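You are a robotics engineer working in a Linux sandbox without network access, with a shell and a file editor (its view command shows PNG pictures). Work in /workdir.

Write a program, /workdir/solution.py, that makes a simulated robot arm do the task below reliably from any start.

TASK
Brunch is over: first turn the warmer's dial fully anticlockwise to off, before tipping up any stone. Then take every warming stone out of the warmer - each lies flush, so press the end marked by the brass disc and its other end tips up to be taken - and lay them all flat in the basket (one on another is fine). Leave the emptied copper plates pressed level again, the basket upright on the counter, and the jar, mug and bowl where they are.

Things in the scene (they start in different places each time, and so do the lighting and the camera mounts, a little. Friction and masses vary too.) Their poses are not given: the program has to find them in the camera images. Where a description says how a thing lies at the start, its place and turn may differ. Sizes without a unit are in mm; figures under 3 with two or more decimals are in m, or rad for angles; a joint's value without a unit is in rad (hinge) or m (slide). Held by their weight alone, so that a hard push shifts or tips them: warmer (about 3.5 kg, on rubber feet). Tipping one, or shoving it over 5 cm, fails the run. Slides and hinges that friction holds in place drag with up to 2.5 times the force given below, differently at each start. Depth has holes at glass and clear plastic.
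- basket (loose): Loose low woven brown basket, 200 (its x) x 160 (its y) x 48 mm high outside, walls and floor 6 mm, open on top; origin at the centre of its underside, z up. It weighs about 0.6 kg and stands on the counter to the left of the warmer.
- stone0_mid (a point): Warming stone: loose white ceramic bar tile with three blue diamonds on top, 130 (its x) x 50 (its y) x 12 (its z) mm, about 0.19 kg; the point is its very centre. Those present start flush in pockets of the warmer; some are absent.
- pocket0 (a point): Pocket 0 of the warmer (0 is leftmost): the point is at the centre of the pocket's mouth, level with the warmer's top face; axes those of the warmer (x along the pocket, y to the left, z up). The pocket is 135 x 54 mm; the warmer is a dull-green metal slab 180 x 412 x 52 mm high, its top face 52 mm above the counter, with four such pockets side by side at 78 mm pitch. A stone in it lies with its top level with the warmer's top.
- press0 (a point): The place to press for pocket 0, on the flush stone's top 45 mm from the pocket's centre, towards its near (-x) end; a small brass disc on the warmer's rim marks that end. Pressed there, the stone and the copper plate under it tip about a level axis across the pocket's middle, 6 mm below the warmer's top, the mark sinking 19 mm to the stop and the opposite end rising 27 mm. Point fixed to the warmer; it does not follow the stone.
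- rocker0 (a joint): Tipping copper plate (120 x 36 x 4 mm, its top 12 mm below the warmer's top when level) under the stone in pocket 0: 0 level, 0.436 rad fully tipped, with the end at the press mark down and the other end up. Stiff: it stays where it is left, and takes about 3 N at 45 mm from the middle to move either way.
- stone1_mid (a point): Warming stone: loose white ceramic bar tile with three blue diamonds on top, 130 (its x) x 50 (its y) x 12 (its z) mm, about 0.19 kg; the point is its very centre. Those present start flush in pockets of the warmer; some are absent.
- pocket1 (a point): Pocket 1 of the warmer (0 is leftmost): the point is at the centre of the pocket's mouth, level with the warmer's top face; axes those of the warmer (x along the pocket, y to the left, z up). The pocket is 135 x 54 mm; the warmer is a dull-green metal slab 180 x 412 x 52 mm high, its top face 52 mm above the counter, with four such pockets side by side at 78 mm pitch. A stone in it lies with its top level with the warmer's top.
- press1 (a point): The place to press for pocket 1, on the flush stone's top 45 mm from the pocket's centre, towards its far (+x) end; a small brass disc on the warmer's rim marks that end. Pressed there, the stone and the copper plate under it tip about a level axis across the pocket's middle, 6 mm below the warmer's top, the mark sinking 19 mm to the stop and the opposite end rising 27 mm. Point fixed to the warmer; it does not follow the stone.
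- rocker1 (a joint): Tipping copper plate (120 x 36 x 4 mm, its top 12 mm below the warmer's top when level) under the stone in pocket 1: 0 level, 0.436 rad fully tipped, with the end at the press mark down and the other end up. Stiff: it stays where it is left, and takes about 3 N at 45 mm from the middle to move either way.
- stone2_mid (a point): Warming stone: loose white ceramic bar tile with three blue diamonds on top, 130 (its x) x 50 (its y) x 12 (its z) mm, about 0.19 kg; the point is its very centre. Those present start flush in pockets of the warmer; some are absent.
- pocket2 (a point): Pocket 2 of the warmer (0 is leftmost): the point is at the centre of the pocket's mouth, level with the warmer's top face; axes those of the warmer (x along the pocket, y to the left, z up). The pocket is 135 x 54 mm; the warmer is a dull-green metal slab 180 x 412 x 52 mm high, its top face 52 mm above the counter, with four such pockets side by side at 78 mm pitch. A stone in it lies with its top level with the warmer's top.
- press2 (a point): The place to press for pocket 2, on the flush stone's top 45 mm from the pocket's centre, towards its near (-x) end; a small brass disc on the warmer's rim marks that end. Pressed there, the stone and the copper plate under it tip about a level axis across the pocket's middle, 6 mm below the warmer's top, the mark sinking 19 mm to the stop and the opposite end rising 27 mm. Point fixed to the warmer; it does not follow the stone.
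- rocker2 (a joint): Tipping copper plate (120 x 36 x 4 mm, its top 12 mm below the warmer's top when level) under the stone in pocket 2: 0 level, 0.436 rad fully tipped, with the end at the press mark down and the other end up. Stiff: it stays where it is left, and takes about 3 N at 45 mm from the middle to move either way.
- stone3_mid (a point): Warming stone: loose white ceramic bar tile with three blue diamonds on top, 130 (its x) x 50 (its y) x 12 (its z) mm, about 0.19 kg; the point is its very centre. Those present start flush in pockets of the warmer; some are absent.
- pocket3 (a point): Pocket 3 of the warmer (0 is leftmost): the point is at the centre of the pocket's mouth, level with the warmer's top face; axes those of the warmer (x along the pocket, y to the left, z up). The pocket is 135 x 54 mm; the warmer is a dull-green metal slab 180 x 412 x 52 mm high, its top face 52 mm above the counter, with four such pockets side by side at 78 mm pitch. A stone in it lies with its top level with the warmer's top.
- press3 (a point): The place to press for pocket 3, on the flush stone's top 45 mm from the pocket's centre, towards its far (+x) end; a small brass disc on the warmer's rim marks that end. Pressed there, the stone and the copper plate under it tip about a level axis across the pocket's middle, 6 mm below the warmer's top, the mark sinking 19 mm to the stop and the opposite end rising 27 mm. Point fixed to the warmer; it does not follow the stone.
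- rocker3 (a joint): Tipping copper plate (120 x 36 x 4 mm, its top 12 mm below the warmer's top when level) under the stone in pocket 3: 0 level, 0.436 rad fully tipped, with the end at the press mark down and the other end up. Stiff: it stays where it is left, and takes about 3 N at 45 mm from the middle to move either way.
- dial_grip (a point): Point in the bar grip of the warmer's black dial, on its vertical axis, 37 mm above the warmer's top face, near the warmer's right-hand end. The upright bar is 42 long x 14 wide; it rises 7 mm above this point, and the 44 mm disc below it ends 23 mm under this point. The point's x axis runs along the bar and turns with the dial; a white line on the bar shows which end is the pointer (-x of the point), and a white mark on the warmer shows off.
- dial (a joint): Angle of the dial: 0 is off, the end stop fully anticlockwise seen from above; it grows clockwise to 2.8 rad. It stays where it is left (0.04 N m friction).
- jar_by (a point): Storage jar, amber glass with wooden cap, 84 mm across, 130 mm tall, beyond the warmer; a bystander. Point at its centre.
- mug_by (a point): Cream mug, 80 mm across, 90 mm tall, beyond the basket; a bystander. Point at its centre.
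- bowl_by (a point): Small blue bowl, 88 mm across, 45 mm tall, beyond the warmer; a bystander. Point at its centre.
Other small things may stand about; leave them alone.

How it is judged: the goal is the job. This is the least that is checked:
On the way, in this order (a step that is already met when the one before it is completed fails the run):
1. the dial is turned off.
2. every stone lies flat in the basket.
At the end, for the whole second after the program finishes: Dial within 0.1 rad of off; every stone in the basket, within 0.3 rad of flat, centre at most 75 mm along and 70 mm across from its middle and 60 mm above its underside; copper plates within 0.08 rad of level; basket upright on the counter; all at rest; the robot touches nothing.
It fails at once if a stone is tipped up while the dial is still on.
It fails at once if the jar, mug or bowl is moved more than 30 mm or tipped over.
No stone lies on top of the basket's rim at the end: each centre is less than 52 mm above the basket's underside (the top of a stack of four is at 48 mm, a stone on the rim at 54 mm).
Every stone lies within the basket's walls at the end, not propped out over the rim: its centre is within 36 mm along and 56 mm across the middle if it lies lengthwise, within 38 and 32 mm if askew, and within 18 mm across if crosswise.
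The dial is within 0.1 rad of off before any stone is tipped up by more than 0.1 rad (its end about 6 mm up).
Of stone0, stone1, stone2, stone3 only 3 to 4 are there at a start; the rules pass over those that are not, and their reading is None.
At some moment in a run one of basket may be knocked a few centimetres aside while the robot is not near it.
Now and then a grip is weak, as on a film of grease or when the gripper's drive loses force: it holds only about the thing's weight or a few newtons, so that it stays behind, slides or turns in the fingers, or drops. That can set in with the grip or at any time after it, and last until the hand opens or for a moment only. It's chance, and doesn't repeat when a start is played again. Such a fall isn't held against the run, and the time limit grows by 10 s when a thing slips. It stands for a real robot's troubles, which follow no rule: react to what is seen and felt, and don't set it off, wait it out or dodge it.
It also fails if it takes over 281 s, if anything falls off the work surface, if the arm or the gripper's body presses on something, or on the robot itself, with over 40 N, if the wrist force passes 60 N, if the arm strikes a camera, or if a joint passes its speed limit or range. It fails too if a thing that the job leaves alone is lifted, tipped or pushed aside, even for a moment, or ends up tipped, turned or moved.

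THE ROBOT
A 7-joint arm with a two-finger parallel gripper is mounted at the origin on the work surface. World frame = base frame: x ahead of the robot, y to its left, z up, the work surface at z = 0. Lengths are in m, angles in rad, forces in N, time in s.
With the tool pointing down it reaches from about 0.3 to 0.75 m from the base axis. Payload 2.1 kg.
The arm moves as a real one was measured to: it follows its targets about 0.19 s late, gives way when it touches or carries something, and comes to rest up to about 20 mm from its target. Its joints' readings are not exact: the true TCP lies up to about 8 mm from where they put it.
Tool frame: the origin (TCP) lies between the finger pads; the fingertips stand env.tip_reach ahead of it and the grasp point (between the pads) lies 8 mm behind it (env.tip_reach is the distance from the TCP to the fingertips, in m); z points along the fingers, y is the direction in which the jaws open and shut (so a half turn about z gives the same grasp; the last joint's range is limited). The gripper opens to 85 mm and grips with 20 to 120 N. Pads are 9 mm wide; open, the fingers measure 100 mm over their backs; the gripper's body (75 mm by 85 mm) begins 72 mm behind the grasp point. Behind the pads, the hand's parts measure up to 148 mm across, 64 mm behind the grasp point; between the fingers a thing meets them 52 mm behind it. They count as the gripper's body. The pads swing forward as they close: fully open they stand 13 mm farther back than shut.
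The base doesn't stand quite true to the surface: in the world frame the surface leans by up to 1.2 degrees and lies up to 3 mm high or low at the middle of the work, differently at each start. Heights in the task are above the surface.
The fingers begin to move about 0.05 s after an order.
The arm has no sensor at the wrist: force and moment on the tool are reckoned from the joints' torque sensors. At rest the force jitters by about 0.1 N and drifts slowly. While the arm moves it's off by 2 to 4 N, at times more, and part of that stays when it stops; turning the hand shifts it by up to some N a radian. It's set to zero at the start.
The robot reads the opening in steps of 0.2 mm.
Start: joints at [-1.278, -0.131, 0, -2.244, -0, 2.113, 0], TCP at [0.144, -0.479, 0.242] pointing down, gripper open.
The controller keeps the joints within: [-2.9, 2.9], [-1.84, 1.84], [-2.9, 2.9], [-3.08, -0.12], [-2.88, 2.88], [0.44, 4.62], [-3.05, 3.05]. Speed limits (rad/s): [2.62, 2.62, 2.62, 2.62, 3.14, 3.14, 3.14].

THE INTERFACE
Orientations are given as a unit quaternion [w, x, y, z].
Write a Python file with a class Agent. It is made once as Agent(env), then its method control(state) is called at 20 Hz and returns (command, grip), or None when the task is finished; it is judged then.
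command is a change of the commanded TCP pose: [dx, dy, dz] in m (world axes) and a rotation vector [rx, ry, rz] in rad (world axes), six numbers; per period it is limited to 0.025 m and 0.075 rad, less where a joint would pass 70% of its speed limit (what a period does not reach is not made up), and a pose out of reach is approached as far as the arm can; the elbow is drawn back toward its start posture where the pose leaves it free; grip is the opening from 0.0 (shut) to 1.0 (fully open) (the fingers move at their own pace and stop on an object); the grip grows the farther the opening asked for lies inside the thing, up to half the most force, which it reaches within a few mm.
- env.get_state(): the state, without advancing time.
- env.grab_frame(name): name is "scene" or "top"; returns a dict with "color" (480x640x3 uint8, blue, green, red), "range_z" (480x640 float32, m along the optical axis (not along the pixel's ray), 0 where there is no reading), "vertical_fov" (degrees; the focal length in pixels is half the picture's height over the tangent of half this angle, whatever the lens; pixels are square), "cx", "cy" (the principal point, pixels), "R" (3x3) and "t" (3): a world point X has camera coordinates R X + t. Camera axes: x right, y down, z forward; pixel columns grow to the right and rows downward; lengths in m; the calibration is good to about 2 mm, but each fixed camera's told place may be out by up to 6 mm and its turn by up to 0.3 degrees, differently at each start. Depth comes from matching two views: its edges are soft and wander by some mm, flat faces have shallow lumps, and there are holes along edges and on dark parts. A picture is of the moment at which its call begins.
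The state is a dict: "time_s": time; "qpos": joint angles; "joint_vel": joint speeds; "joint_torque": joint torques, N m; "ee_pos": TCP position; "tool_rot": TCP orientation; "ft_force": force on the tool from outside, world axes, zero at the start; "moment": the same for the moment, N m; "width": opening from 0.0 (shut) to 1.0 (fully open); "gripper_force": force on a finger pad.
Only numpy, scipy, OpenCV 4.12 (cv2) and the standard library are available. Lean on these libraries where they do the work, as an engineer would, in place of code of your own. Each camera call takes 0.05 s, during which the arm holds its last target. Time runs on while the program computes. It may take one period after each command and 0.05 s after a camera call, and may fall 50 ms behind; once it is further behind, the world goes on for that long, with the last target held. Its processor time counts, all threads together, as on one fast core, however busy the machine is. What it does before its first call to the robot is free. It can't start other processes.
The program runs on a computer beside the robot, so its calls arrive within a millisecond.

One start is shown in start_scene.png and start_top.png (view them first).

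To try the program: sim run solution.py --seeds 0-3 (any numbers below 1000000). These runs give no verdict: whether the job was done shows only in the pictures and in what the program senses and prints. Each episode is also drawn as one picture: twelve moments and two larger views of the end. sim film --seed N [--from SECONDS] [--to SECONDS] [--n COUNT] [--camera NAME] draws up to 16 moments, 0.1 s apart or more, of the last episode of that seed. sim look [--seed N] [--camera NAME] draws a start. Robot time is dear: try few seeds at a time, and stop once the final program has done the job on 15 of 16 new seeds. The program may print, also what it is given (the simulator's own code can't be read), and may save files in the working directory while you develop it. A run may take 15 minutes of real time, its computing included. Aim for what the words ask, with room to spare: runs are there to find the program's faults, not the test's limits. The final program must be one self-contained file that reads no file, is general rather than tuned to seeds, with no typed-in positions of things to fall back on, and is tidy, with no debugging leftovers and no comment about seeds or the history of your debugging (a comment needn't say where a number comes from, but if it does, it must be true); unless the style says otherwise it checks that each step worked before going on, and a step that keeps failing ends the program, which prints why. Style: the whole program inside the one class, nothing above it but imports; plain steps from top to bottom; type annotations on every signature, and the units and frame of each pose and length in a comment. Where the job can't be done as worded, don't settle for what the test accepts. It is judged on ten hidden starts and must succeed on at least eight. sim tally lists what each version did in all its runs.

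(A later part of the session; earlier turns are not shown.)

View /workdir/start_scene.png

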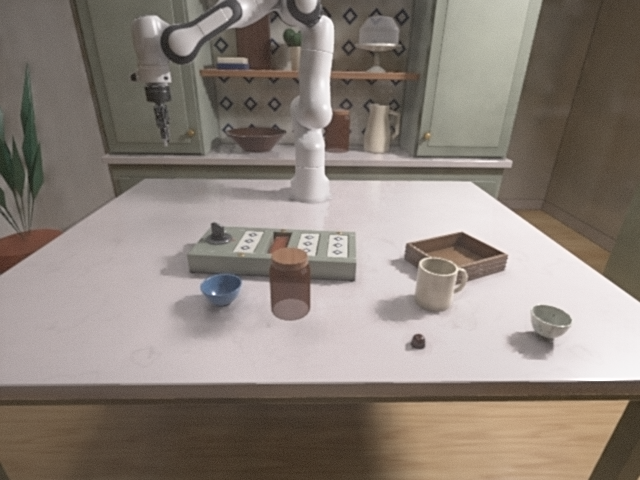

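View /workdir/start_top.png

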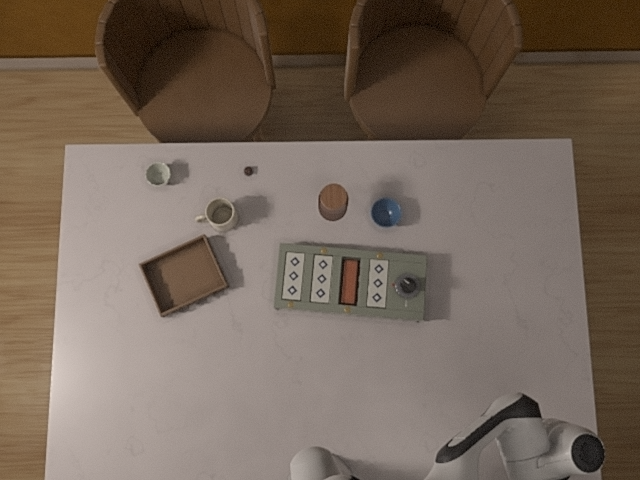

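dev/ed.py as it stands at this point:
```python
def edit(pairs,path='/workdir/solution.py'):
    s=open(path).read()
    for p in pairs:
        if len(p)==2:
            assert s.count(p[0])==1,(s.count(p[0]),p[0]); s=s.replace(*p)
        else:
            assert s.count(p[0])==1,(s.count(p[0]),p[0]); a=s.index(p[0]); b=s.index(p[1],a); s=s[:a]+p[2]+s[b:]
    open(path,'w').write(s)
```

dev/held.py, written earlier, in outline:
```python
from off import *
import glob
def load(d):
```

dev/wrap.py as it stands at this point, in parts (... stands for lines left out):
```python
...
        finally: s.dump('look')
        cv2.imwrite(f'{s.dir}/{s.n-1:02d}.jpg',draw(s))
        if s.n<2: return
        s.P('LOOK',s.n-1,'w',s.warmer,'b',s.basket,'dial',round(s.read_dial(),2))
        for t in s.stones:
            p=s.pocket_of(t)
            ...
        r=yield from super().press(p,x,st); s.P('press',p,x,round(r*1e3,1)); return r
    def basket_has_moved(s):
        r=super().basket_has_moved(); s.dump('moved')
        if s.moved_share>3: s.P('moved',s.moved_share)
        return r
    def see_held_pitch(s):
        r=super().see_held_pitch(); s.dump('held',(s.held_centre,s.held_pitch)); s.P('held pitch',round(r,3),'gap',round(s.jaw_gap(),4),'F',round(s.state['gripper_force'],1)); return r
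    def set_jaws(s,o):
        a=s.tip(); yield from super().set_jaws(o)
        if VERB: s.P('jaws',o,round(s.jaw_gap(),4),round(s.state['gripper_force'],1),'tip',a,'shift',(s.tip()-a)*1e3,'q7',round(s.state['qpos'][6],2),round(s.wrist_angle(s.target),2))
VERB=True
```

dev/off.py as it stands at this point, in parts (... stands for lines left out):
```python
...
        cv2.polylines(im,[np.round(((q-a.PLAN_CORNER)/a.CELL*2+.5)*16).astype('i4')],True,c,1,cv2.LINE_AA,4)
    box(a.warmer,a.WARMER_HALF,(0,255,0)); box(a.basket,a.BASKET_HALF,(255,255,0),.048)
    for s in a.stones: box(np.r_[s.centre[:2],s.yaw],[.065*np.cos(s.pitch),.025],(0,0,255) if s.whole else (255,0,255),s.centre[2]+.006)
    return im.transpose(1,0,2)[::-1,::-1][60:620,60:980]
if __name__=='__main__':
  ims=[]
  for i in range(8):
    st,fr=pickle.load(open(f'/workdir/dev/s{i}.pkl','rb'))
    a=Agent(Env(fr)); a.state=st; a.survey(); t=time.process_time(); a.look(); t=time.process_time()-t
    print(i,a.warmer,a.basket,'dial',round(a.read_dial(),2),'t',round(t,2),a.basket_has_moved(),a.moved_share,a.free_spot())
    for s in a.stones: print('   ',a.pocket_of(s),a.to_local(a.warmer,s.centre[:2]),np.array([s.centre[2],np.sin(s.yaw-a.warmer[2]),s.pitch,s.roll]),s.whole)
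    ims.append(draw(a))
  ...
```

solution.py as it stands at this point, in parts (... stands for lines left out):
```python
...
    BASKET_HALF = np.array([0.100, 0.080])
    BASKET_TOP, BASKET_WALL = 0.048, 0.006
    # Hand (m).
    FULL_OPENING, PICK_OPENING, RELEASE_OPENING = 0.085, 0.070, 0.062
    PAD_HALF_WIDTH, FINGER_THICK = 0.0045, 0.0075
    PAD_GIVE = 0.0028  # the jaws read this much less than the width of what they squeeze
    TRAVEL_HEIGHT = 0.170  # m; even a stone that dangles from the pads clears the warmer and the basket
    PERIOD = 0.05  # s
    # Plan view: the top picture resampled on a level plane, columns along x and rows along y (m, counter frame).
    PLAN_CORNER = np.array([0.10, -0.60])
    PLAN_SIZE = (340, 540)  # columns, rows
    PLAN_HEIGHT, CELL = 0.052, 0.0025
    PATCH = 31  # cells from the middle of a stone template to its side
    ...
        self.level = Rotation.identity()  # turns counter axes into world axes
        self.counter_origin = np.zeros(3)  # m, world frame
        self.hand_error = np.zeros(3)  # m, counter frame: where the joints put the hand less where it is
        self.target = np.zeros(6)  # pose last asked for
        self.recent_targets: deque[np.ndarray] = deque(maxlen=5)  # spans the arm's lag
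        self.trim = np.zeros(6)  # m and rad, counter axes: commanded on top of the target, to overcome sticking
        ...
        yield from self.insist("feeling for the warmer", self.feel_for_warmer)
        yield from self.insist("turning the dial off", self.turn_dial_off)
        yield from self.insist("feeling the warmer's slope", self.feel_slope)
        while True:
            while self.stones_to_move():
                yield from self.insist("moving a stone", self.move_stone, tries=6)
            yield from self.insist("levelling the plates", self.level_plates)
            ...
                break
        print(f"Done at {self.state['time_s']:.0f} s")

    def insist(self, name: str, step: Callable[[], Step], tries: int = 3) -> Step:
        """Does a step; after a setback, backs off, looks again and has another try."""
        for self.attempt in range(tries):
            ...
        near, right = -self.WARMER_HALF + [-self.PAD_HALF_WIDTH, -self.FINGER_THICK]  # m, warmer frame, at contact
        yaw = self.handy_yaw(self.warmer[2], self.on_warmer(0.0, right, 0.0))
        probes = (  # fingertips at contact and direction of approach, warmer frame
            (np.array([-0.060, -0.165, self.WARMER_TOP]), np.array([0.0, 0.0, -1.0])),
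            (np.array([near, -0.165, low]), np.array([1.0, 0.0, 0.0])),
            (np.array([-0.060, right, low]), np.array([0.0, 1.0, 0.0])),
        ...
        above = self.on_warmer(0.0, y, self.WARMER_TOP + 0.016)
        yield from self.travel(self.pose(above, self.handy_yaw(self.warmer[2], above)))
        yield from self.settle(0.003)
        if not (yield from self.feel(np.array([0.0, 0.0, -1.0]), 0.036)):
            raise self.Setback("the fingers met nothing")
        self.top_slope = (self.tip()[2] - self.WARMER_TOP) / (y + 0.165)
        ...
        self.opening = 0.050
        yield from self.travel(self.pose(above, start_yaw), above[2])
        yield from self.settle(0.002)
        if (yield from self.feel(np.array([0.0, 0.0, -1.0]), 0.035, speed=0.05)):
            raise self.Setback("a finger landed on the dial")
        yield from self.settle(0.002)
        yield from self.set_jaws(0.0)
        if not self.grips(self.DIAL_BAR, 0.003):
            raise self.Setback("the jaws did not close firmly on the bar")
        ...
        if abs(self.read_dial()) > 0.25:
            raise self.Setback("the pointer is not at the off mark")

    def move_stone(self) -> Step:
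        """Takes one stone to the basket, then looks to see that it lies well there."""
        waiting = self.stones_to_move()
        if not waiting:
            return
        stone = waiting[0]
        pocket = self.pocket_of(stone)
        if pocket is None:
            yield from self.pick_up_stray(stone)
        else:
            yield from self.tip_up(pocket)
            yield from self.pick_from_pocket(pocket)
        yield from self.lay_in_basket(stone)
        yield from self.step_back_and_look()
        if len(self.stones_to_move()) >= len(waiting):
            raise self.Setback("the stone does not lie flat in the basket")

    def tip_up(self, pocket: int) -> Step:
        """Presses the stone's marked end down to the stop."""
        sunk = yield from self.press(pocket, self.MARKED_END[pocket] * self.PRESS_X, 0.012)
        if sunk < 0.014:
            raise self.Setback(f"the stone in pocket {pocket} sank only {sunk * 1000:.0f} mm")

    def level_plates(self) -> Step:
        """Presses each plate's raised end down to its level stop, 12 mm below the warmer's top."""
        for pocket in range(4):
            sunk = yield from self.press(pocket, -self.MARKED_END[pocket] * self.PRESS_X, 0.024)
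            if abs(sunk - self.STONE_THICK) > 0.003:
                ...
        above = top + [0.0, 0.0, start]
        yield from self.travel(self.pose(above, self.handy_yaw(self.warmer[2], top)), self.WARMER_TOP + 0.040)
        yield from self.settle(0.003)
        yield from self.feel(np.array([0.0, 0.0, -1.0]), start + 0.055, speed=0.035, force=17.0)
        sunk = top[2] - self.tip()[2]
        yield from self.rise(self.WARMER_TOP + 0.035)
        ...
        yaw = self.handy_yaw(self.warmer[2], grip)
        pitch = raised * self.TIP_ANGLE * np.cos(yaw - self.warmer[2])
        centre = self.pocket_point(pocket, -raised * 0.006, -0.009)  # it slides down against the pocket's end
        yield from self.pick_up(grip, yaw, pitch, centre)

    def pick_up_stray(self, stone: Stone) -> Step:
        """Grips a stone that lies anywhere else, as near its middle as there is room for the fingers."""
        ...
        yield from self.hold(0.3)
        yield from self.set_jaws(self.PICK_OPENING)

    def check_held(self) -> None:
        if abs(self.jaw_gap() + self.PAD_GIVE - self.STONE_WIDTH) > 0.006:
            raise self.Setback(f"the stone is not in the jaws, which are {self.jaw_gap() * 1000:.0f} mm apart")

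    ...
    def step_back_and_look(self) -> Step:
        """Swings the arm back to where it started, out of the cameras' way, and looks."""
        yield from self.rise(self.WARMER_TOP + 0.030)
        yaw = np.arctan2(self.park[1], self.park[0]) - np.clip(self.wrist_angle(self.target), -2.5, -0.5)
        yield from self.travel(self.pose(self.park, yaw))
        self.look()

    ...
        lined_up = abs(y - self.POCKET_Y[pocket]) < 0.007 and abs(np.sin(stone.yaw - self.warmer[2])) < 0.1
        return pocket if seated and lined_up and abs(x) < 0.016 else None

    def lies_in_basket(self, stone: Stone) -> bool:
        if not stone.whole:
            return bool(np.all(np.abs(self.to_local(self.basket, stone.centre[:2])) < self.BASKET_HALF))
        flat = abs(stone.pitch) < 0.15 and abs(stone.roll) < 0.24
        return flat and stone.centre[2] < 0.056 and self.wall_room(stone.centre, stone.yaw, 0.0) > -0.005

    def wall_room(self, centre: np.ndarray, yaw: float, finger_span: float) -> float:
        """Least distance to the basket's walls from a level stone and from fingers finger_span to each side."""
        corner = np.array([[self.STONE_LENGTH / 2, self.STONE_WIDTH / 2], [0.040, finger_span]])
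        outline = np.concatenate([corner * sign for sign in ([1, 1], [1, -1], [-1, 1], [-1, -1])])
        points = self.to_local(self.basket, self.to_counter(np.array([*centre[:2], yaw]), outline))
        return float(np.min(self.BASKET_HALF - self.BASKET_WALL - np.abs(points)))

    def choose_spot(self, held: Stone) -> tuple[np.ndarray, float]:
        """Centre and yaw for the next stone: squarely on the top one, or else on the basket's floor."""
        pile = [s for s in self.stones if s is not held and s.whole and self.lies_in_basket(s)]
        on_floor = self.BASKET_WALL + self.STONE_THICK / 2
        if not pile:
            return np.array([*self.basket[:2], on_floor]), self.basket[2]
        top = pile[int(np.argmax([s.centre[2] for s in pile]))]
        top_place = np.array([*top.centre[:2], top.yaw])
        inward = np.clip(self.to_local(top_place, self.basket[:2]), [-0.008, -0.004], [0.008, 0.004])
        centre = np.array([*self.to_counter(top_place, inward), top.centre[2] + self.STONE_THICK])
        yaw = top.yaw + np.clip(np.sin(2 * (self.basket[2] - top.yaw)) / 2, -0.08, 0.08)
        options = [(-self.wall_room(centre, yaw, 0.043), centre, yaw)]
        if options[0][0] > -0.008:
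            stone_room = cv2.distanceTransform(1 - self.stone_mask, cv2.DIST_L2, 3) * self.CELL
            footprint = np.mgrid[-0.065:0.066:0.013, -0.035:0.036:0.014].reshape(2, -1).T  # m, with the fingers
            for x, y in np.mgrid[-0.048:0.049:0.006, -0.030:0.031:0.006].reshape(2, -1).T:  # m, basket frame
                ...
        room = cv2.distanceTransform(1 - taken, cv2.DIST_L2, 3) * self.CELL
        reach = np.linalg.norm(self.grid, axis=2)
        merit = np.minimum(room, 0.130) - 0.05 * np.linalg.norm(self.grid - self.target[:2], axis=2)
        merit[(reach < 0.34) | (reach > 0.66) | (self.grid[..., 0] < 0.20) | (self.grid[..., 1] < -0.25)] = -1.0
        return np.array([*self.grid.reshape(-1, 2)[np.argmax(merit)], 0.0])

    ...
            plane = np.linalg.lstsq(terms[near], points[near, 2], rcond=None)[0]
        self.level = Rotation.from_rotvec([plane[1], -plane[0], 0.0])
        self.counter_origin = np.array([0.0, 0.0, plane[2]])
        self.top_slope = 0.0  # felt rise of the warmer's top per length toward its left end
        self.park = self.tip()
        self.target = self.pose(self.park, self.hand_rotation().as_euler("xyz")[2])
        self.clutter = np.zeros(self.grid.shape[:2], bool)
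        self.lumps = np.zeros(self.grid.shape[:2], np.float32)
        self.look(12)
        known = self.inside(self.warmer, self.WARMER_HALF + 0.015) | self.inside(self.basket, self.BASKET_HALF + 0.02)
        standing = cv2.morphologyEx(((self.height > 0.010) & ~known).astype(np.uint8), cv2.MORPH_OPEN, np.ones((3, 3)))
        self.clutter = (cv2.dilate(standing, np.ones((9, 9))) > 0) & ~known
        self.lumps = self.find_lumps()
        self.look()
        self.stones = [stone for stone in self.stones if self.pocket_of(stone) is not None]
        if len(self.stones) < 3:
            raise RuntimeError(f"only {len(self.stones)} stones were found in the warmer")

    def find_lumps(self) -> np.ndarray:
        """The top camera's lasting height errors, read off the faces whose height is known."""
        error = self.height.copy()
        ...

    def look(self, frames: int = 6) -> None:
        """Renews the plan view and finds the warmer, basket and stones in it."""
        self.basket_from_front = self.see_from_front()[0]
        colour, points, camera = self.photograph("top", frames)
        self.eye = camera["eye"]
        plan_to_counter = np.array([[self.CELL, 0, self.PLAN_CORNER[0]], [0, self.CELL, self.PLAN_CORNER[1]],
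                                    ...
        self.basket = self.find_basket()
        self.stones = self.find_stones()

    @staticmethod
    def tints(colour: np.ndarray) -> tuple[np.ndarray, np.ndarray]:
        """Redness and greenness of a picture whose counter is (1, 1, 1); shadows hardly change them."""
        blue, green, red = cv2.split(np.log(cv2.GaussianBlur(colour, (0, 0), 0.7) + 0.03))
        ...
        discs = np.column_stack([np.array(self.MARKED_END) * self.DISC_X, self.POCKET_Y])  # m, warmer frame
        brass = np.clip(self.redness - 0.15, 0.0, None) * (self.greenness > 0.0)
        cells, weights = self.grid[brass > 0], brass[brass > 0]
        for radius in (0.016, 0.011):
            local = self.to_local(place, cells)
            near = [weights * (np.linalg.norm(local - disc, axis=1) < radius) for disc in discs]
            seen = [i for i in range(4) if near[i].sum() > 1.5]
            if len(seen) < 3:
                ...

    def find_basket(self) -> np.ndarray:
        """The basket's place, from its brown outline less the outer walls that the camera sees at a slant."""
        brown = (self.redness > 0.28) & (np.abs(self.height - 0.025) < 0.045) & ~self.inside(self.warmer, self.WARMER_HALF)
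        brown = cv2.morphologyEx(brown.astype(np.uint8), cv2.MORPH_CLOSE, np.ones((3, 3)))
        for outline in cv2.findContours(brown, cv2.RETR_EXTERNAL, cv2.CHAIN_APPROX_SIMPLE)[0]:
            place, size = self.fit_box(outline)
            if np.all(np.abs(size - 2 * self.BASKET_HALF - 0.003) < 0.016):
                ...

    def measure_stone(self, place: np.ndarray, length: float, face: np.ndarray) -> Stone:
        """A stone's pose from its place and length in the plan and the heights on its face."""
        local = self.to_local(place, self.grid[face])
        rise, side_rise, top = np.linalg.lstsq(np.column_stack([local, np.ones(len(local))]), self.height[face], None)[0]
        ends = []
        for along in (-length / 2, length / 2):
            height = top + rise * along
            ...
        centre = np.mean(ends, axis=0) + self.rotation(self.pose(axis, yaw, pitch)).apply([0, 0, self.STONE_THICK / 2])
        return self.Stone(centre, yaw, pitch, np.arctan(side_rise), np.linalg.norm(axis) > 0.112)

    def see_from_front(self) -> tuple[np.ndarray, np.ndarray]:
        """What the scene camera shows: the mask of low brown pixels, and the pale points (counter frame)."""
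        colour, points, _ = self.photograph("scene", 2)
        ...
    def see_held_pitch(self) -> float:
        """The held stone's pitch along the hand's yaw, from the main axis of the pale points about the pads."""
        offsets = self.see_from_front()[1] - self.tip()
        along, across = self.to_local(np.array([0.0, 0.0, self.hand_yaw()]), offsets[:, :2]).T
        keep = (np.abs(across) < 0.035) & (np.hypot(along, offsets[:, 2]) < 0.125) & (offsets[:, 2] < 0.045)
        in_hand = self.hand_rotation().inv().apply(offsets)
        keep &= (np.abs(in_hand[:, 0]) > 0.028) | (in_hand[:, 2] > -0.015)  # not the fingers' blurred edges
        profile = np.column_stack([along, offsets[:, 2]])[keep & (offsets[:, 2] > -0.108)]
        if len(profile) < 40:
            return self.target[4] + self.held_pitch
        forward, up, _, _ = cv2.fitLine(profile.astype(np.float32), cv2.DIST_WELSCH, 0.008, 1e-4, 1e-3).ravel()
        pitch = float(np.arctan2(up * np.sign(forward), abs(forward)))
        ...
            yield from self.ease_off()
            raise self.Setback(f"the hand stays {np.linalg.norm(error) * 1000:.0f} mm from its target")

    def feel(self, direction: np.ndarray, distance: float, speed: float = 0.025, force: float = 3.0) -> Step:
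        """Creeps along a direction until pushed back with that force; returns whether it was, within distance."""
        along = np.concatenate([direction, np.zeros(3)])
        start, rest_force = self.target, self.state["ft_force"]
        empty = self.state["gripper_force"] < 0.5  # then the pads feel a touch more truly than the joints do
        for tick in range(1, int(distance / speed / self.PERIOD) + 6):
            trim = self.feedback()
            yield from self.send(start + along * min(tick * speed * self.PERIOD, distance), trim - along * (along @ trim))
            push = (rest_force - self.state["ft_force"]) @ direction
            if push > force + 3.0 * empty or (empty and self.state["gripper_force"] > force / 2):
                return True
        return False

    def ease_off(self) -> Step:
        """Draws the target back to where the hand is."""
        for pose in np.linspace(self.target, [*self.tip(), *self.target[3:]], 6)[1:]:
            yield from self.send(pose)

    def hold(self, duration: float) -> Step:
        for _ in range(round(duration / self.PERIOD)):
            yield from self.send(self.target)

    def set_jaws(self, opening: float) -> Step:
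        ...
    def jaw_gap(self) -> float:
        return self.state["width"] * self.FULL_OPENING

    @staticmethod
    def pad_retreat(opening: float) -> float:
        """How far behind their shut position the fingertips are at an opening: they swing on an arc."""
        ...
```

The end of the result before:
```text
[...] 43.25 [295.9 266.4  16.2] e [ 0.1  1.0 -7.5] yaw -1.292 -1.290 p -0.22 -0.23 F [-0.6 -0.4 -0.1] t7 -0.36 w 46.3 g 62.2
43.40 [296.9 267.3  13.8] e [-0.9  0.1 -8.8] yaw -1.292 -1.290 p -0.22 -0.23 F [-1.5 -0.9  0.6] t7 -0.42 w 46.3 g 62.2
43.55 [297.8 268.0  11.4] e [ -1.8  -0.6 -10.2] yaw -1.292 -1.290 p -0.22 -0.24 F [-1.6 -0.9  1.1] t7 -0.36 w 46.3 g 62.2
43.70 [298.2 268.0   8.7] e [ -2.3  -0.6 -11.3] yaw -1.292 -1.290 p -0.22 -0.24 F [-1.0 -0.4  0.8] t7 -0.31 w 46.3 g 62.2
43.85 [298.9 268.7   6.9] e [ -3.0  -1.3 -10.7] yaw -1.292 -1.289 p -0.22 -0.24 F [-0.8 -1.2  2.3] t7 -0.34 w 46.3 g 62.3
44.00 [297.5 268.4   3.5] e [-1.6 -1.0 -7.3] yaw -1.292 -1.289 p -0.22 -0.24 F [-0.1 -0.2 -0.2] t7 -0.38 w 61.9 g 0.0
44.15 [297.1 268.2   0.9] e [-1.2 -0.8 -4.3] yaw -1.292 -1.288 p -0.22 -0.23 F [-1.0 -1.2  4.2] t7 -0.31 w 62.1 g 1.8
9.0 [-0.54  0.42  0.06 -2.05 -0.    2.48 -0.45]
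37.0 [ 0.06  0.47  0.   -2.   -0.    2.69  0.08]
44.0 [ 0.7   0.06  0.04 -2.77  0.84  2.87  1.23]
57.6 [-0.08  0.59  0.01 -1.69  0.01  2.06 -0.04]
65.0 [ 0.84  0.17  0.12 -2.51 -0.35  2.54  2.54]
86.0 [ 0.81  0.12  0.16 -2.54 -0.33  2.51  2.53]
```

```bash
cd /workdir/dev; python3 - <<'E'
from ed import edit
edit([
("    FULL_OPENING, PICK_OPENING","    PERIOD = ",'''    FULL_OPENING, PICK_OPENING, RELEASE_OPENING = 0.085, 0.070, 0.062
    PAD_HALF_WIDTH, FINGER_THICK = 0.0045, 0.0075
    PAD_GIVE = 0.003  # the jaws read this much less than the width of what they squeeze hard
    TRAVEL_HEIGHT = 0.180  # even a stone that dangles from the pads clears the warmer and the basket
    DOWN = np.array([0.0, 0.0, -1.0])
'''),
("    PLAN_CORNER = np.array([0.10, -0.60])\n    PLAN_SIZE = (340, 540)","    PLAN_CORNER = np.array([0.05, -0.60])\n    PLAN_SIZE = (360, 540)"),
("        self.target = np.zeros(6)  # pose","""        self.top_slope = 0.0  # felt rise of the warmer's top per length toward its left end
        self.basket_error = np.zeros(2)  # m, counter frame: where stones come to lie less where they were aimed
        self.target = np.zeros(6)  # pose"""),
("        self.top_slope = 0.0  # felt rise of the warmer's top per length toward its left end\n        self.park","        self.park"),
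("        while True:\n            while self.stones_to_move():","    def insist",'''        plates_level = False
        for _ in range(12):
            if self.stones_to_move():
                plates_level = False
                yield from self.insist("moving a stone", self.move_stone, tries=7)
            elif not plates_level:
                yield from self.insist("levelling the plates", self.level_plates)
                plates_level = True
            elif self.stones_in_basket() < self.stone_count - 0.6:
                raise RuntimeError("a stone is neither in the basket nor to be seen elsewhere")
            else:
                print(f"Done at {self.state['time_s']:.0f} s")
                return
        raise RuntimeError("the stones do not stay flat in the basket")

'''),
("    def move_stone(","    def tip_up",'''    def move_stone(self) -> Step:
        """Takes one stone to the basket, then looks to see that it lies well there."""
        waiting = self.stones_to_move()
        if not waiting:
            return
        stone = waiting[0]
        pocket = self.pocket_of(stone)
        if pocket is None:
            yield from self.pick_up_stray(stone)
            if np.linalg.norm(stone.centre[:2] - self.basket[:2]) < 0.19:  # it may have hidden part of the pile
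                yield from self.step_back_and_look()
        else:
            yield from self.tip_up(pocket)
            yield from self.pick_from_pocket(pocket)
        aim = yield from self.lay_in_basket()
        basket_before = self.basket
        yield from self.step_back_and_look()
        if len(self.stones_to_move()) >= len(waiting):
            raise self.Setback("the stone does not lie flat in the basket")
        if np.linalg.norm(self.basket[:2] - basket_before[:2]) < 0.004:
            for laid in self.stones:
                miss = laid.centre - aim
                if np.hypot(*miss[:2]) < 0.016 and abs(miss[2]) < 0.006:
                    self.basket_error = self.basket_error + 0.6 * miss[:2]

'''),
("        yield from self.pick_up(grip, yaw, pitch, centre)\n","    def check_held",'''        yield from self.pick_up(grip, yaw, pitch, centre, self.PICK_OPENING)

    def pick_up_stray(self, stone: Stone) -> Step:
        """Grips a stone that lies anywhere else, as near its middle and with as wide a hand as there is room for."""
        axis = self.rotation(self.pose(stone.centre, stone.yaw, stone.pitch)).apply([1.0, 0.0, 0.0])
        across = np.array([-np.sin(stone.yaw), np.cos(stone.yaw), 0.0])
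        options = []
        for along in (0.0, 0.015, -0.015, 0.030, -0.030, 0.045, -0.045):
            grip = stone.centre + along * axis - [0.0, 0.0, self.STONE_THICK / 2]
            for opening in (0.082, 0.072, 0.064):
                if max(self.obstacle(grip, side * across, opening) for side in (-1, 1)) < 0.006:
                    options.append((abs(along) + 1.2 * (0.082 - opening), grip, opening))
        if not options or self.attempt == 4:
            sides = [(self.obstacle(stone.centre, side * across, 0.082), -side * across) for side in (-1, 1)]
            yield from self.drag(stone, max(sides, key=self.first)[1])
            raise self.Setback("the stone had to be dragged clear to make room for the fingers")
        _, grip, opening = sorted(options, key=self.first)[min(self.attempt // 2, len(options) - 1)]
        nearness = 1 - np.linalg.norm(grip[:2] - self.basket[:2]) / np.linalg.norm(self.warmer[:2] - self.basket[:2])
        error = np.array([*self.basket_error, 0.0]) * max(nearness, 0.0)
        yaw = self.handy_yaw(stone.yaw, grip)
        yield from self.pick_up(grip - error, yaw, stone.pitch * np.cos(yaw - stone.yaw), stone.centre - error, opening)

    def drag(self, stone: Stone, direction: np.ndarray) -> Step:
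        """Presses on a stone's middle and draws it 25 mm in a level direction."""
        self.opening = 0.0
        above = stone.centre + [0.0, 0.0, 0.035]
        yield from self.travel(self.pose(above, self.handy_yaw(stone.yaw, above)))
        yield from self.settle(0.003)
        if (yield from self.feel(self.DOWN, 0.045, force=6.0)):
            yield from self.move(self.target + [*(0.032 * direction), 0.0, 0.0, 0.0], pace=0.08)
            yield from self.ease_off()

    def pick_up(self, grip: np.ndarray, yaw: float, pitch: float, centre: np.ndarray, opening: float) -> Step:
        """Closes the jaws with the fingertips at grip on a stone of that yaw, pitch and centre, and lifts it."""
        lean = float(np.clip(pitch / 2, -0.25, 0.25))  # rad; the rest of the pitch is taken out at the basket
        ahead = self.rotation(self.pose(grip, yaw, lean)).apply([0.0, 0.0, 1.0])
        goal = grip + self.pad_retreat(self.STONE_WIDTH) * ahead
        swing = self.pad_retreat(opening) - self.pad_retreat(self.STONE_WIDTH)  # m the tips advance on closing
        self.opening = opening
        yield from self.travel(self.pose(goal + [0.0, 0.0, 0.028], yaw, lean), goal[2] + 0.035)
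        yield from self.settle(0.0025)
        if (yield from self.feel(self.DOWN, self.tip()[2] - goal[2] + swing + 0.002, speed=0.03)):
            if self.tip()[2] + swing > goal[2] + 0.0075:
                raise self.Setback("a finger landed on the stone or on something beside it")
            yield from self.move(self.pose([*goal[:2], self.tip()[2] + swing + 0.003], yaw, lean))
        else:
            yield from self.move(self.pose(goal, yaw, lean))
            yield from self.settle(0.003, 0.002)
        yield from self.set_jaws(0.0)
        if not self.grips(self.STONE_WIDTH, 0.0025):
            raise self.Setback(f"the jaws did not close firmly on the stone, {self.jaw_gap() * 1000:.0f} mm apart")
        self.held_centre = self.hand_rotation().inv().apply(centre - self.tip()) * [1, 0, 1]  # m, hand frame
        self.held_pitch = pitch - lean  # rad, against the hand's x axis
        yield from self.rise(self.TRAVEL_HEIGHT, pace=0.5)
        self.check_held()

    def lay_in_basket(self) -> Step:
        """Carries the held stone over and sets it down, if neither it nor the basket has shifted; returns the aim."""
        for _ in range(3):
            aim, yaw = self.choose_spot()
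            goal = self.pose_to_lay(aim - [*self.basket_error, 0.0], yaw)
            yield from self.travel(self.pose([*goal[:2], self.TRAVEL_HEIGHT], goal[5], goal[4]))
            yield from self.hold(0.3)
            self.check_held()
            seen_pitch = self.see_held_pitch() - self.hand_pitch()  # rad, against the hand's x axis
            if abs(seen_pitch - self.held_pitch) > 0.28 or abs(self.held_pitch) > 0.35:
                yield from self.lay_on_counter(seen_pitch)
                raise self.Setback(f"the stone hung at {seen_pitch:.2f} rad in the fingers and was laid on the counter")
            if self.basket_has_moved():
                print(f"The basket has moved by {self.state['time_s']:.0f} s")
            else:
                yield from self.move(self.pose([*goal[:2], max(goal[2], self.BASKET_TOP) + 0.022], goal[5], goal[4]))
                yield from self.settle(0.004)
                self.check_held()
                yield from self.feel(self.DOWN, self.tip()[2] - goal[2] + 0.008, speed=0.035, force=7.0)
                yield from self.ease_off()
                if self.tip()[2] < goal[2] + 0.016:
                    yield from self.set_jaws(self.RELEASE_OPENING)
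                    return aim
                print(f"The stone met something too high up at {self.state['time_s']:.0f} s")
            yield from self.step_back_and_look()
        yield from self.lay_on_counter(self.held_pitch)
        raise self.Setback("there was no way down into the basket, so the stone was laid on the counter")

    def pose_to_lay(self, centre: np.ndarray, yaw: float) -> np.ndarray:
        """The pose that holds the stone level at that centre and yaw, whichever way round is handier."""
        poses = [self.pose(centre, yaw + turns * np.pi, -self.held_pitch) for turns in range(-3, 4)]
        for pose in poses:
            pose[:3] -= self.rotation(pose).apply(self.held_centre)
        return min(poses, key=self.effort)

    def lay_on_counter(self, held_pitch: float) -> Step:
        """Stands the low end of a stone that hangs in the fingers on free counter, and lays it over about that end."""
        spot = self.free_spot()
        low_side = -np.copysign(1.0, held_pitch)  # sign of the hand's x at the stone's low end
        lean = float(np.clip(-held_pitch, -0.35, 0.35))
        yaw = min((self.pose(spot, yaw, lean) for yaw in np.arange(-4.0, 4.0, 0.2)), key=self.effort)[5]
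        toward_low = low_side * np.array([np.cos(yaw), np.sin(yaw), 0.0])
        length = self.STONE_LENGTH / 2 + low_side * self.held_centre[0]  # m, from the pads to the low end
        start = spot + (self.STONE_LENGTH / 2 - length * np.cos(held_pitch + lean)) * toward_low
        yield from self.travel(self.pose([*start[:2], self.TRAVEL_HEIGHT], yaw, lean))
        yield from self.move(self.pose([*start[:2], length + 0.025], yaw, lean))
        self.check_held()
        if (yield from self.feel(self.DOWN, length + 0.010, speed=0.04, force=4.0)):
            slope = np.arcsin(min(self.tip()[2] / length, 1.0))
            foot = np.array([*start[:2], 0.0]) + length * np.cos(slope) * toward_low
            for angle in np.arange(slope, 0.12, -0.025):
                tip = foot - (length - 0.004) * (np.cos(angle) * toward_low + np.sin(angle) * self.DOWN)
                yield from self.send(self.pose(tip, yaw, lean))
        yield from self.hold(0.3)
        yield from self.set_jaws(self.PICK_OPENING)

'''),
("if abs(self.jaw_gap() + self.PAD_GIVE - self.STONE_WIDTH) > 0.006:","if abs(self.jaw_gap() - self.STONE_WIDTH + 0.0025) > 0.004:"),
("        yaw = np.arctan2(self.park[1], self.park[0]) - np.clip(self.wrist_angle(self.target), -2.5, -0.5)\n",
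 "        yaw = np.arctan2(self.park[1], self.park[0]) - np.clip(self.state[\"qpos\"][6], -1.0, 0.5)\n"),
("    def lies_in_basket(","    def wall_room",'''    def lies_in_basket(self, stone: Stone) -> bool:
        if not stone.whole:
            within = np.all(np.abs(self.to_local(self.basket, stone.centre[:2])) < self.BASKET_HALF - 0.020)
            return bool(within) and abs(stone.pitch) < 0.35 and stone.centre[2] < 0.044
        on_floor = stone.centre[2] < 0.0155  # too low to be tilted
        flat = on_floor or (abs(stone.pitch) < 0.2 and abs(stone.roll) < 0.26)
        return flat and stone.centre[2] < 0.056 and self.wall_room(stone.centre, stone.yaw, 0.0) > -0.006

    def stones_in_basket(self) -> float:
        """The volume of the pile, in stones."""
        pile = self.inside(self.basket, self.BASKET_HALF) & (self.stone_mask > 0)
        volume = np.sum(self.height[pile] - self.BASKET_WALL) * self.CELL ** 2
        return volume / (self.STONE_LENGTH * self.STONE_WIDTH * self.STONE_THICK)

    def obstacle(self, grip: np.ndarray, side: np.ndarray, opening: float) -> float:
        """How far above grip things stand where the finger on that side comes down and closes."""
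        finger = grip[:2] + np.outer(opening / 2 + np.array([0.003, 0.008]), side[:2])
        sweep = grip[:2] + np.outer(np.arange(0.015, opening / 2 + 0.013, 0.002), side[:2])
        top = self.sample(self.height, finger, grip[2]).max()
        if np.any(np.abs(self.beyond(self.basket, self.BASKET_HALF, sweep) + 0.003) < 0.006):
            top = max(top, self.BASKET_TOP)
        if np.any(self.beyond(self.warmer, self.WARMER_HALF, sweep) < 0.003):
            top = max(top, self.WARMER_TOP)
        return top - grip[2]

'''),
("    def choose_spot(","            stone_room = ",'''    def choose_spot(self) -> tuple[np.ndarray, float]:
        """Centre and yaw for the next stone: squarely on a topmost one, or on the floor if that leaves more room."""
        pile = [stone for stone in self.stones if stone.whole and self.lies_in_basket(stone)]
        on_floor = self.BASKET_WALL + self.STONE_THICK / 2
        options = [] if pile else [(-1.0, np.array([*self.basket[:2], on_floor]), self.basket[2])]
        for stone in pile:
            if stone.centre[2] > max(other.centre[2] for other in pile) - 0.006:
                place = np.array([*stone.centre[:2], stone.yaw])
                inward = np.clip(self.to_local(place, self.basket[:2]), [-0.010, -0.005], [0.010, 0.005])
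                centre = np.array([*self.to_counter(place, inward), stone.centre[2] + self.STONE_THICK])
                yaw = stone.yaw + np.clip(np.sin(2 * (self.basket[2] - stone.yaw)) / 2, -0.08, 0.08)
                options.append((-self.wall_room(centre, yaw, 0.043), centre, yaw))
        if min(options, key=self.first)[0] > -0.008:
'''),
("(reach < 0.34) | (reach > 0.66) | (self.grid[..., 0] < 0.20) | (self.grid[..., 1] < -0.25)] = -1.0",
 "(reach < 0.36) | (reach > 0.64) | (self.grid[..., 0] < 0.20) | (self.grid[..., 1] < -0.25)] = -1.0"),
("        standing = cv2.morphologyEx(((self.height > 0.010) & ~known).astype(np.uint8), cv2.MORPH_OPEN, np.ones((3, 3)))\n",
 "        standing = ((self.height > 0.012) | (np.abs(self.redness) > 0.28)) & ~known\n        standing = cv2.morphologyEx(standing.astype(np.uint8), cv2.MORPH_OPEN, np.ones((3, 3)))\n"),
("cv2.dilate(standing, np.ones((9, 9)))","cv2.dilate(standing, np.ones((7, 7)))"),
("        self.stones = [stone for stone in self.stones if self.pocket_of(stone) is not None]\n","    def find_lumps",'''        self.stone_count = sum(self.pocket_of(stone) is not None for stone in self.stones)
        if self.stone_count < 3:
            raise RuntimeError(f"only {self.stone_count} stones were found in the warmer")

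'''),
("        self.basket_from_front = self.see_from_front()[0]\n",'        self.last_redness = {camera: self.glance(camera)[1] for camera in ("top", "scene")}\n'),
("        for radius in (0.016, 0.011):\n            local = self.to_local(place, cells)\n","        for radius in (0.016, 0.010, 0.008, 0.008):\n            local = self.to_local(place, cells)\n            local[np.abs(local[:, 0]) < 0.067] = np.inf  # copper, not brass\n"),
("        brown = (self.redness > 0.28) & (np.abs(self.height - 0.025) < 0.045) & ~self.inside(self.warmer, self.WARMER_HALF)\n",
 "        brown = (self.redness > 0.28) & (np.abs(self.height - 0.025) < 0.045)\n        brown &= ~self.clutter & ~self.inside(self.warmer, self.WARMER_HALF)\n"),
("        local = self.to_local(place, self.grid[face])\n        rise, side_rise, top = np.linalg.lstsq(np.column_stack([local, np.ones(len(local))]), self.height[face], None)[0]\n",
'''        cells, heights = self.grid[face], self.height[face]
        from_wall = np.abs(self.beyond(self.basket, self.BASKET_HALF, cells) + self.BASKET_WALL / 2)
        weights = np.where(from_wall < 0.018, 0.1, 1.0)  # the basket's walls blur into the heights beside them
        terms = np.column_stack([self.to_local(place, cells), np.ones(len(cells))])
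        rise, side_rise, top = np.linalg.lstsq(terms * weights[:, None], heights * weights, rcond=None)[0]
'''),
("    def see_from_front(","        along, across = self.to_local(np.array([0.0, 0.0, self.hand_yaw()])",'''    def glance(self, camera: str) -> tuple[np.ndarray, np.ndarray, np.ndarray]:
        """Brightness, redness and point (counter frame) of each pixel of a camera's own picture."""
        colour, points, _ = self.photograph(camera, 2)
        counter = np.all(np.abs(points - [0.50, 0.0, 0.0]) < [0.40, 0.65, 0.020], axis=2)
        points[..., 2] -= np.median(points[counter][:, 2])
        colour /= np.median(colour[counter], axis=0)
        return colour.mean(axis=2), self.tints(colour)[0], points

    def basket_has_moved(self) -> bool:
        """Whether, since the last look, brown has come or gone about the basket where the arm does not hide it."""
        self.changes = []
        for camera, before in self.last_redness.items():
            _, redness, points = self.glance(camera)
            hidden = cv2.dilate((points[..., 2] > 0.065).astype(np.uint8), np.ones((9, 9))) > 0
            around = (self.beyond(self.basket, self.BASKET_HALF, points[..., :2]) < 0.07) & ~hidden
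            come = (redness > 0.17) & (cv2.dilate(before, np.ones((3, 3))) < 0.10)
            gone = (redness < 0.10) & (cv2.erode(before, np.ones((3, 3))) > 0.17)
            self.changes.append(int(np.sum(around & (come | gone))))
        return sum(self.changes) > 25

    def see_held_pitch(self) -> float:
        """The held stone's pitch along the hand's yaw, from the main axis of the pale points about the pads."""
        brightness, redness, points = self.glance("scene")
        offsets = points[(np.abs(redness) < 0.2) & (brightness > 0.4) & (points[..., 2] > 0.06)] - self.tip()
'''),
("[keep & (offsets[:, 2] > -0.108)]","[keep]"),
("            return self.target[4] + self.held_pitch","            return self.hand_pitch() + self.held_pitch"),
("    def feel(self","    def hold(",'''    def feel(self, direction: np.ndarray, distance: float, speed: float = 0.025, force: float = 3.0) -> Step:
        """Creeps along a direction until pushed back with that force; returns whether it was, within distance."""
        along = np.concatenate([direction, np.zeros(3)])
        start, rest_force = self.tip(), self.state["ft_force"]
        empty = self.state["gripper_force"] < 0.5  # then the pads feel a touch more truly than the joints do
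        for _ in range(int((distance + 0.030) / speed / self.PERIOD)):
            trim = self.feedback()
            yield from self.send(self.target + along * speed * self.PERIOD, trim - along * (along @ trim))
            push = (rest_force - self.state["ft_force"]) @ direction
            if push > force + 3.0 * empty or (empty and self.state["gripper_force"] > force / 2):
                return True
            if (self.tip() - start) @ direction > distance:
                break
        return False

    def ease_off(self) -> Step:
        """Draws the command back to where the hand is."""
        for pose in np.linspace(self.target, [*self.tip(), *self.target[3:]], 5)[1:]:
            yield from self.send(pose, -0.4 * self.trim * [0, 0, 1, 0, 0, 0])

'''),
("    @staticmethod\n    def wrist_angle","    @staticmethod\n    def pose(",'''    def effort(self, pose: np.ndarray) -> float:
        """The turn of the hand to a leaning pose, with penalties for poses that the arm can hardly take."""
        reach, bearing = np.hypot(*pose[:2]), np.arctan2(pose[1], pose[0])
        outward, leftward = pose[4] * np.cos(pose[5] - bearing), pose[4] * np.sin(pose[5] - bearing)  # rad of lean
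        bend = 1.7 * (reach - 0.23) - outward  # rad, about the angle of the hand to the forearm
        last_joint = bearing - pose[5] - np.arctan2(leftward, bend)
        strains = (abs(last_joint) - 2.5, 0.3 - np.hypot(bend, leftward), 3 * (reach - 0.28 * outward - 0.72))
        return abs(pose[5] - self.target[5]) + 40 * sum(max(strain, 0.0) for strain in strains)

'''),
("    @staticmethod\n    def first(",'''    def beyond(self, place: np.ndarray, half: np.ndarray, points: np.ndarray) -> np.ndarray:
        """How far xy points lie outside a box of the given place and half sizes; negative inside."""
        return np.max(np.abs(self.to_local(place, points)) - half, axis=-1)

    @staticmethod
    def first('''),
("start + 0.055, speed=0.035","start + 0.030, speed=0.035"),
("        if (yield from self.feel(np.array([0.0, 0.0, -1.0]), 0.035, speed=0.05)):\n            raise self.Setback(\"a finger landed on the dial\")\n        yield from self.settle(0.002)\n",
 "        if (yield from self.feel(self.DOWN, self.tip()[2] - grip[2] - 0.003, speed=0.04)):\n            raise self.Setback(\"a finger landed on the dial\")\n        yield from self.move(self.pose(grip, start_yaw))\n        yield from self.settle(0.002, 0.004)\n"),
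])
s=open('/workdir/solution.py').read().replace("np.array([0.0, 0.0, -1.0]),","self.DOWN,").replace("np.array([0.0, 0.0, -1.0])),","self.DOWN),")
open('/workdir/solution.py','w').write(s)
edit([("        if s.moved_share>3: s.P('moved',s.moved_share)","        if sum(s.changes)>2: s.P('moved',s.changes)"),
(",round(s.wrist_angle(s.target),2))",")"),("'dial',round(s.read_dial(),2))","'dial',round(s.read_dial(),2),'vol',round(s.stones_in_basket(),2),'berr',s.basket_error)"),("VERB=True","VERB=False")],'wrap.py')
edit([(",a.moved_share",",a.changes")],'off.py')
E
cat > relook.py <<'E'
from held import *
for d in sys.argv[1:]:
    a=load(d); ims=[]
    for p in sorted(glob.glob(d+'/*look.pkl'))[2:]:
        put(a,p); a.look(); print(p,a.warmer,a.basket,'vol',round(a.stones_in_basket(),2)); ims.append(draw(a))
        for t in a.stones:
            k=a.pocket_of(t)
            if k is None or abs(t.pitch)>.15: print('         stone',k,'in' if a.lies_in_basket(t) else 'OUT',a.to_local(a.basket,t.centre[:2]),np.array([t.centre[2],np.sin(t.yaw-a.basket[2]),t.pitch,t.roll]),t.whole)
    while len(ims)%2: ims.append(ims[0]*0)
    cv2.imwrite('a.png',np.vstack([np.hstack(ims[i:i+2]) for i in range(0,len(ims),2)]))
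E
sed -i 's/\[60:620,60:980\]/[60:660,60:980]/' off.py; python3 relook.py r212819 r72257 r280596
```

```text
r212819/02_look.pkl [ 0.638 -0.11  -0.035] [0.287 0.304 1.857] vol 0.0
r212819/05_look.pkl [ 0.638 -0.111 -0.033] [0.287 0.304 1.855] vol 0.85
         stone None in [-0.008  0.005] [ 0.011 -0.04  -0.009  0.017] True
r212819/08_look.pkl [ 0.638 -0.111 -0.034] [0.288 0.305 1.855] vol 1.88
         stone None in [-0.008  0.013] [ 0.023 -0.074  0.015  0.042] True
r212819/11_look.pkl [ 0.638 -0.111 -0.034] [0.288 0.305 1.855] vol 3.12
         stone None in [-0.004  0.022] [ 0.034 -0.004  0.026 -0.037] True
r212819/12_look.pkl [ 0.638 -0.111 -0.036] [0.288 0.305 1.857] vol 3.11
         stone None in [-0.004  0.022] [ 0.034 -0.007  0.001 -0.037] True
r72257/02_look.pkl [ 0.54  -0.202 -0.557] [0.35  0.394 0.093] vol 0.0
r72257/05_look.pkl [ 0.54  -0.202 -0.556] [0.349 0.394 0.091] vol 0.85
         stone None in [-0.003  0.003] [ 0.011 -0.051 -0.026  0.022] True
r72257/07_look.pkl [ 0.54  -0.202 -0.556] [0.376 0.375 0.092] vol 0.84
         stone None in [-0.007  0.007] [ 0.011 -0.061  0.022 -0.014] True
r72257/10_look.pkl [ 0.54  -0.202 -0.556] [0.376 0.376 0.093] vol 1.96
         stone None in [0.002 0.001] [ 0.023 -0.024  0.005  0.002] True
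r72257/13_look.pkl [ 0.539 -0.202 -0.558] [0.377 0.376 0.091] vol 3.12
         stone None in [-0.003  0.004] [ 0.035 -0.024  0.015 -0.023] True
r72257/16_look.pkl [ 0.539 -0.202 -0.558] [0.377 0.376 0.093] vol 4.26
         stone None in [ 0.001 -0.004] [ 0.047  0.014 -0.014 -0.004] True
r72257/17_look.pkl [ 0.54  -0.202 -0.56 ] [0.377 0.376 0.093] vol 4.27
         stone None in [ 0.001 -0.004] [ 0.048  0.013 -0.006  0.024] True
r280596/02_look.pkl [ 0.558 -0.147 -0.566] [0.571 0.227 1.67 ] vol 0.0
r280596/05_look.pkl [ 0.558 -0.147 -0.565] [0.63  0.212 1.681] vol 1.18
         stone None in [0.022 0.047] [ 0.013 -0.008 -0.014  0.096] True
r280596/08_look.pkl [ 0.558 -0.147 -0.565] [0.646 0.214 1.857] vol 1.16
         stone None in [0.023 0.045] [ 0.012 -0.006  0.003  0.112] True
r280596/11_look.pkl [ 0.558 -0.147 -0.565] [0.671 0.207 1.816] vol 1.14
         stone None in [0.02  0.044] [ 0.012 -0.005 -0.022  0.048] True
r280596/14_look.pkl [ 0.558 -0.147 -0.565] [0.671 0.208 1.821] vol 1.92
         stone None in [0.02  0.044] [ 0.012 -0.007 -0.007  0.036] True
         stone None in [-0.018 -0.02 ] [ 0.011 -0.04   0.003 -0.058] True
Traceback (most recent call last):
  File "/workdir/dev/relook.py", line 5, in <module>
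    put(a,p); a.look(); print(p,a.warmer,a.basket,'vol',round(a.stones_in_basket(),2)); ims.append(draw(a))
              ~~~~~~^^
  File "/workdir/solution.py", line 528, in look
    self.basket = self.find_basket()
                  ~~~~~~~~~~~~~~~~^^
  File "/workdir/solution.py", line 577, in find_basket
    raise RuntimeError("the basket was not found")
RuntimeError: the basket was not found
```

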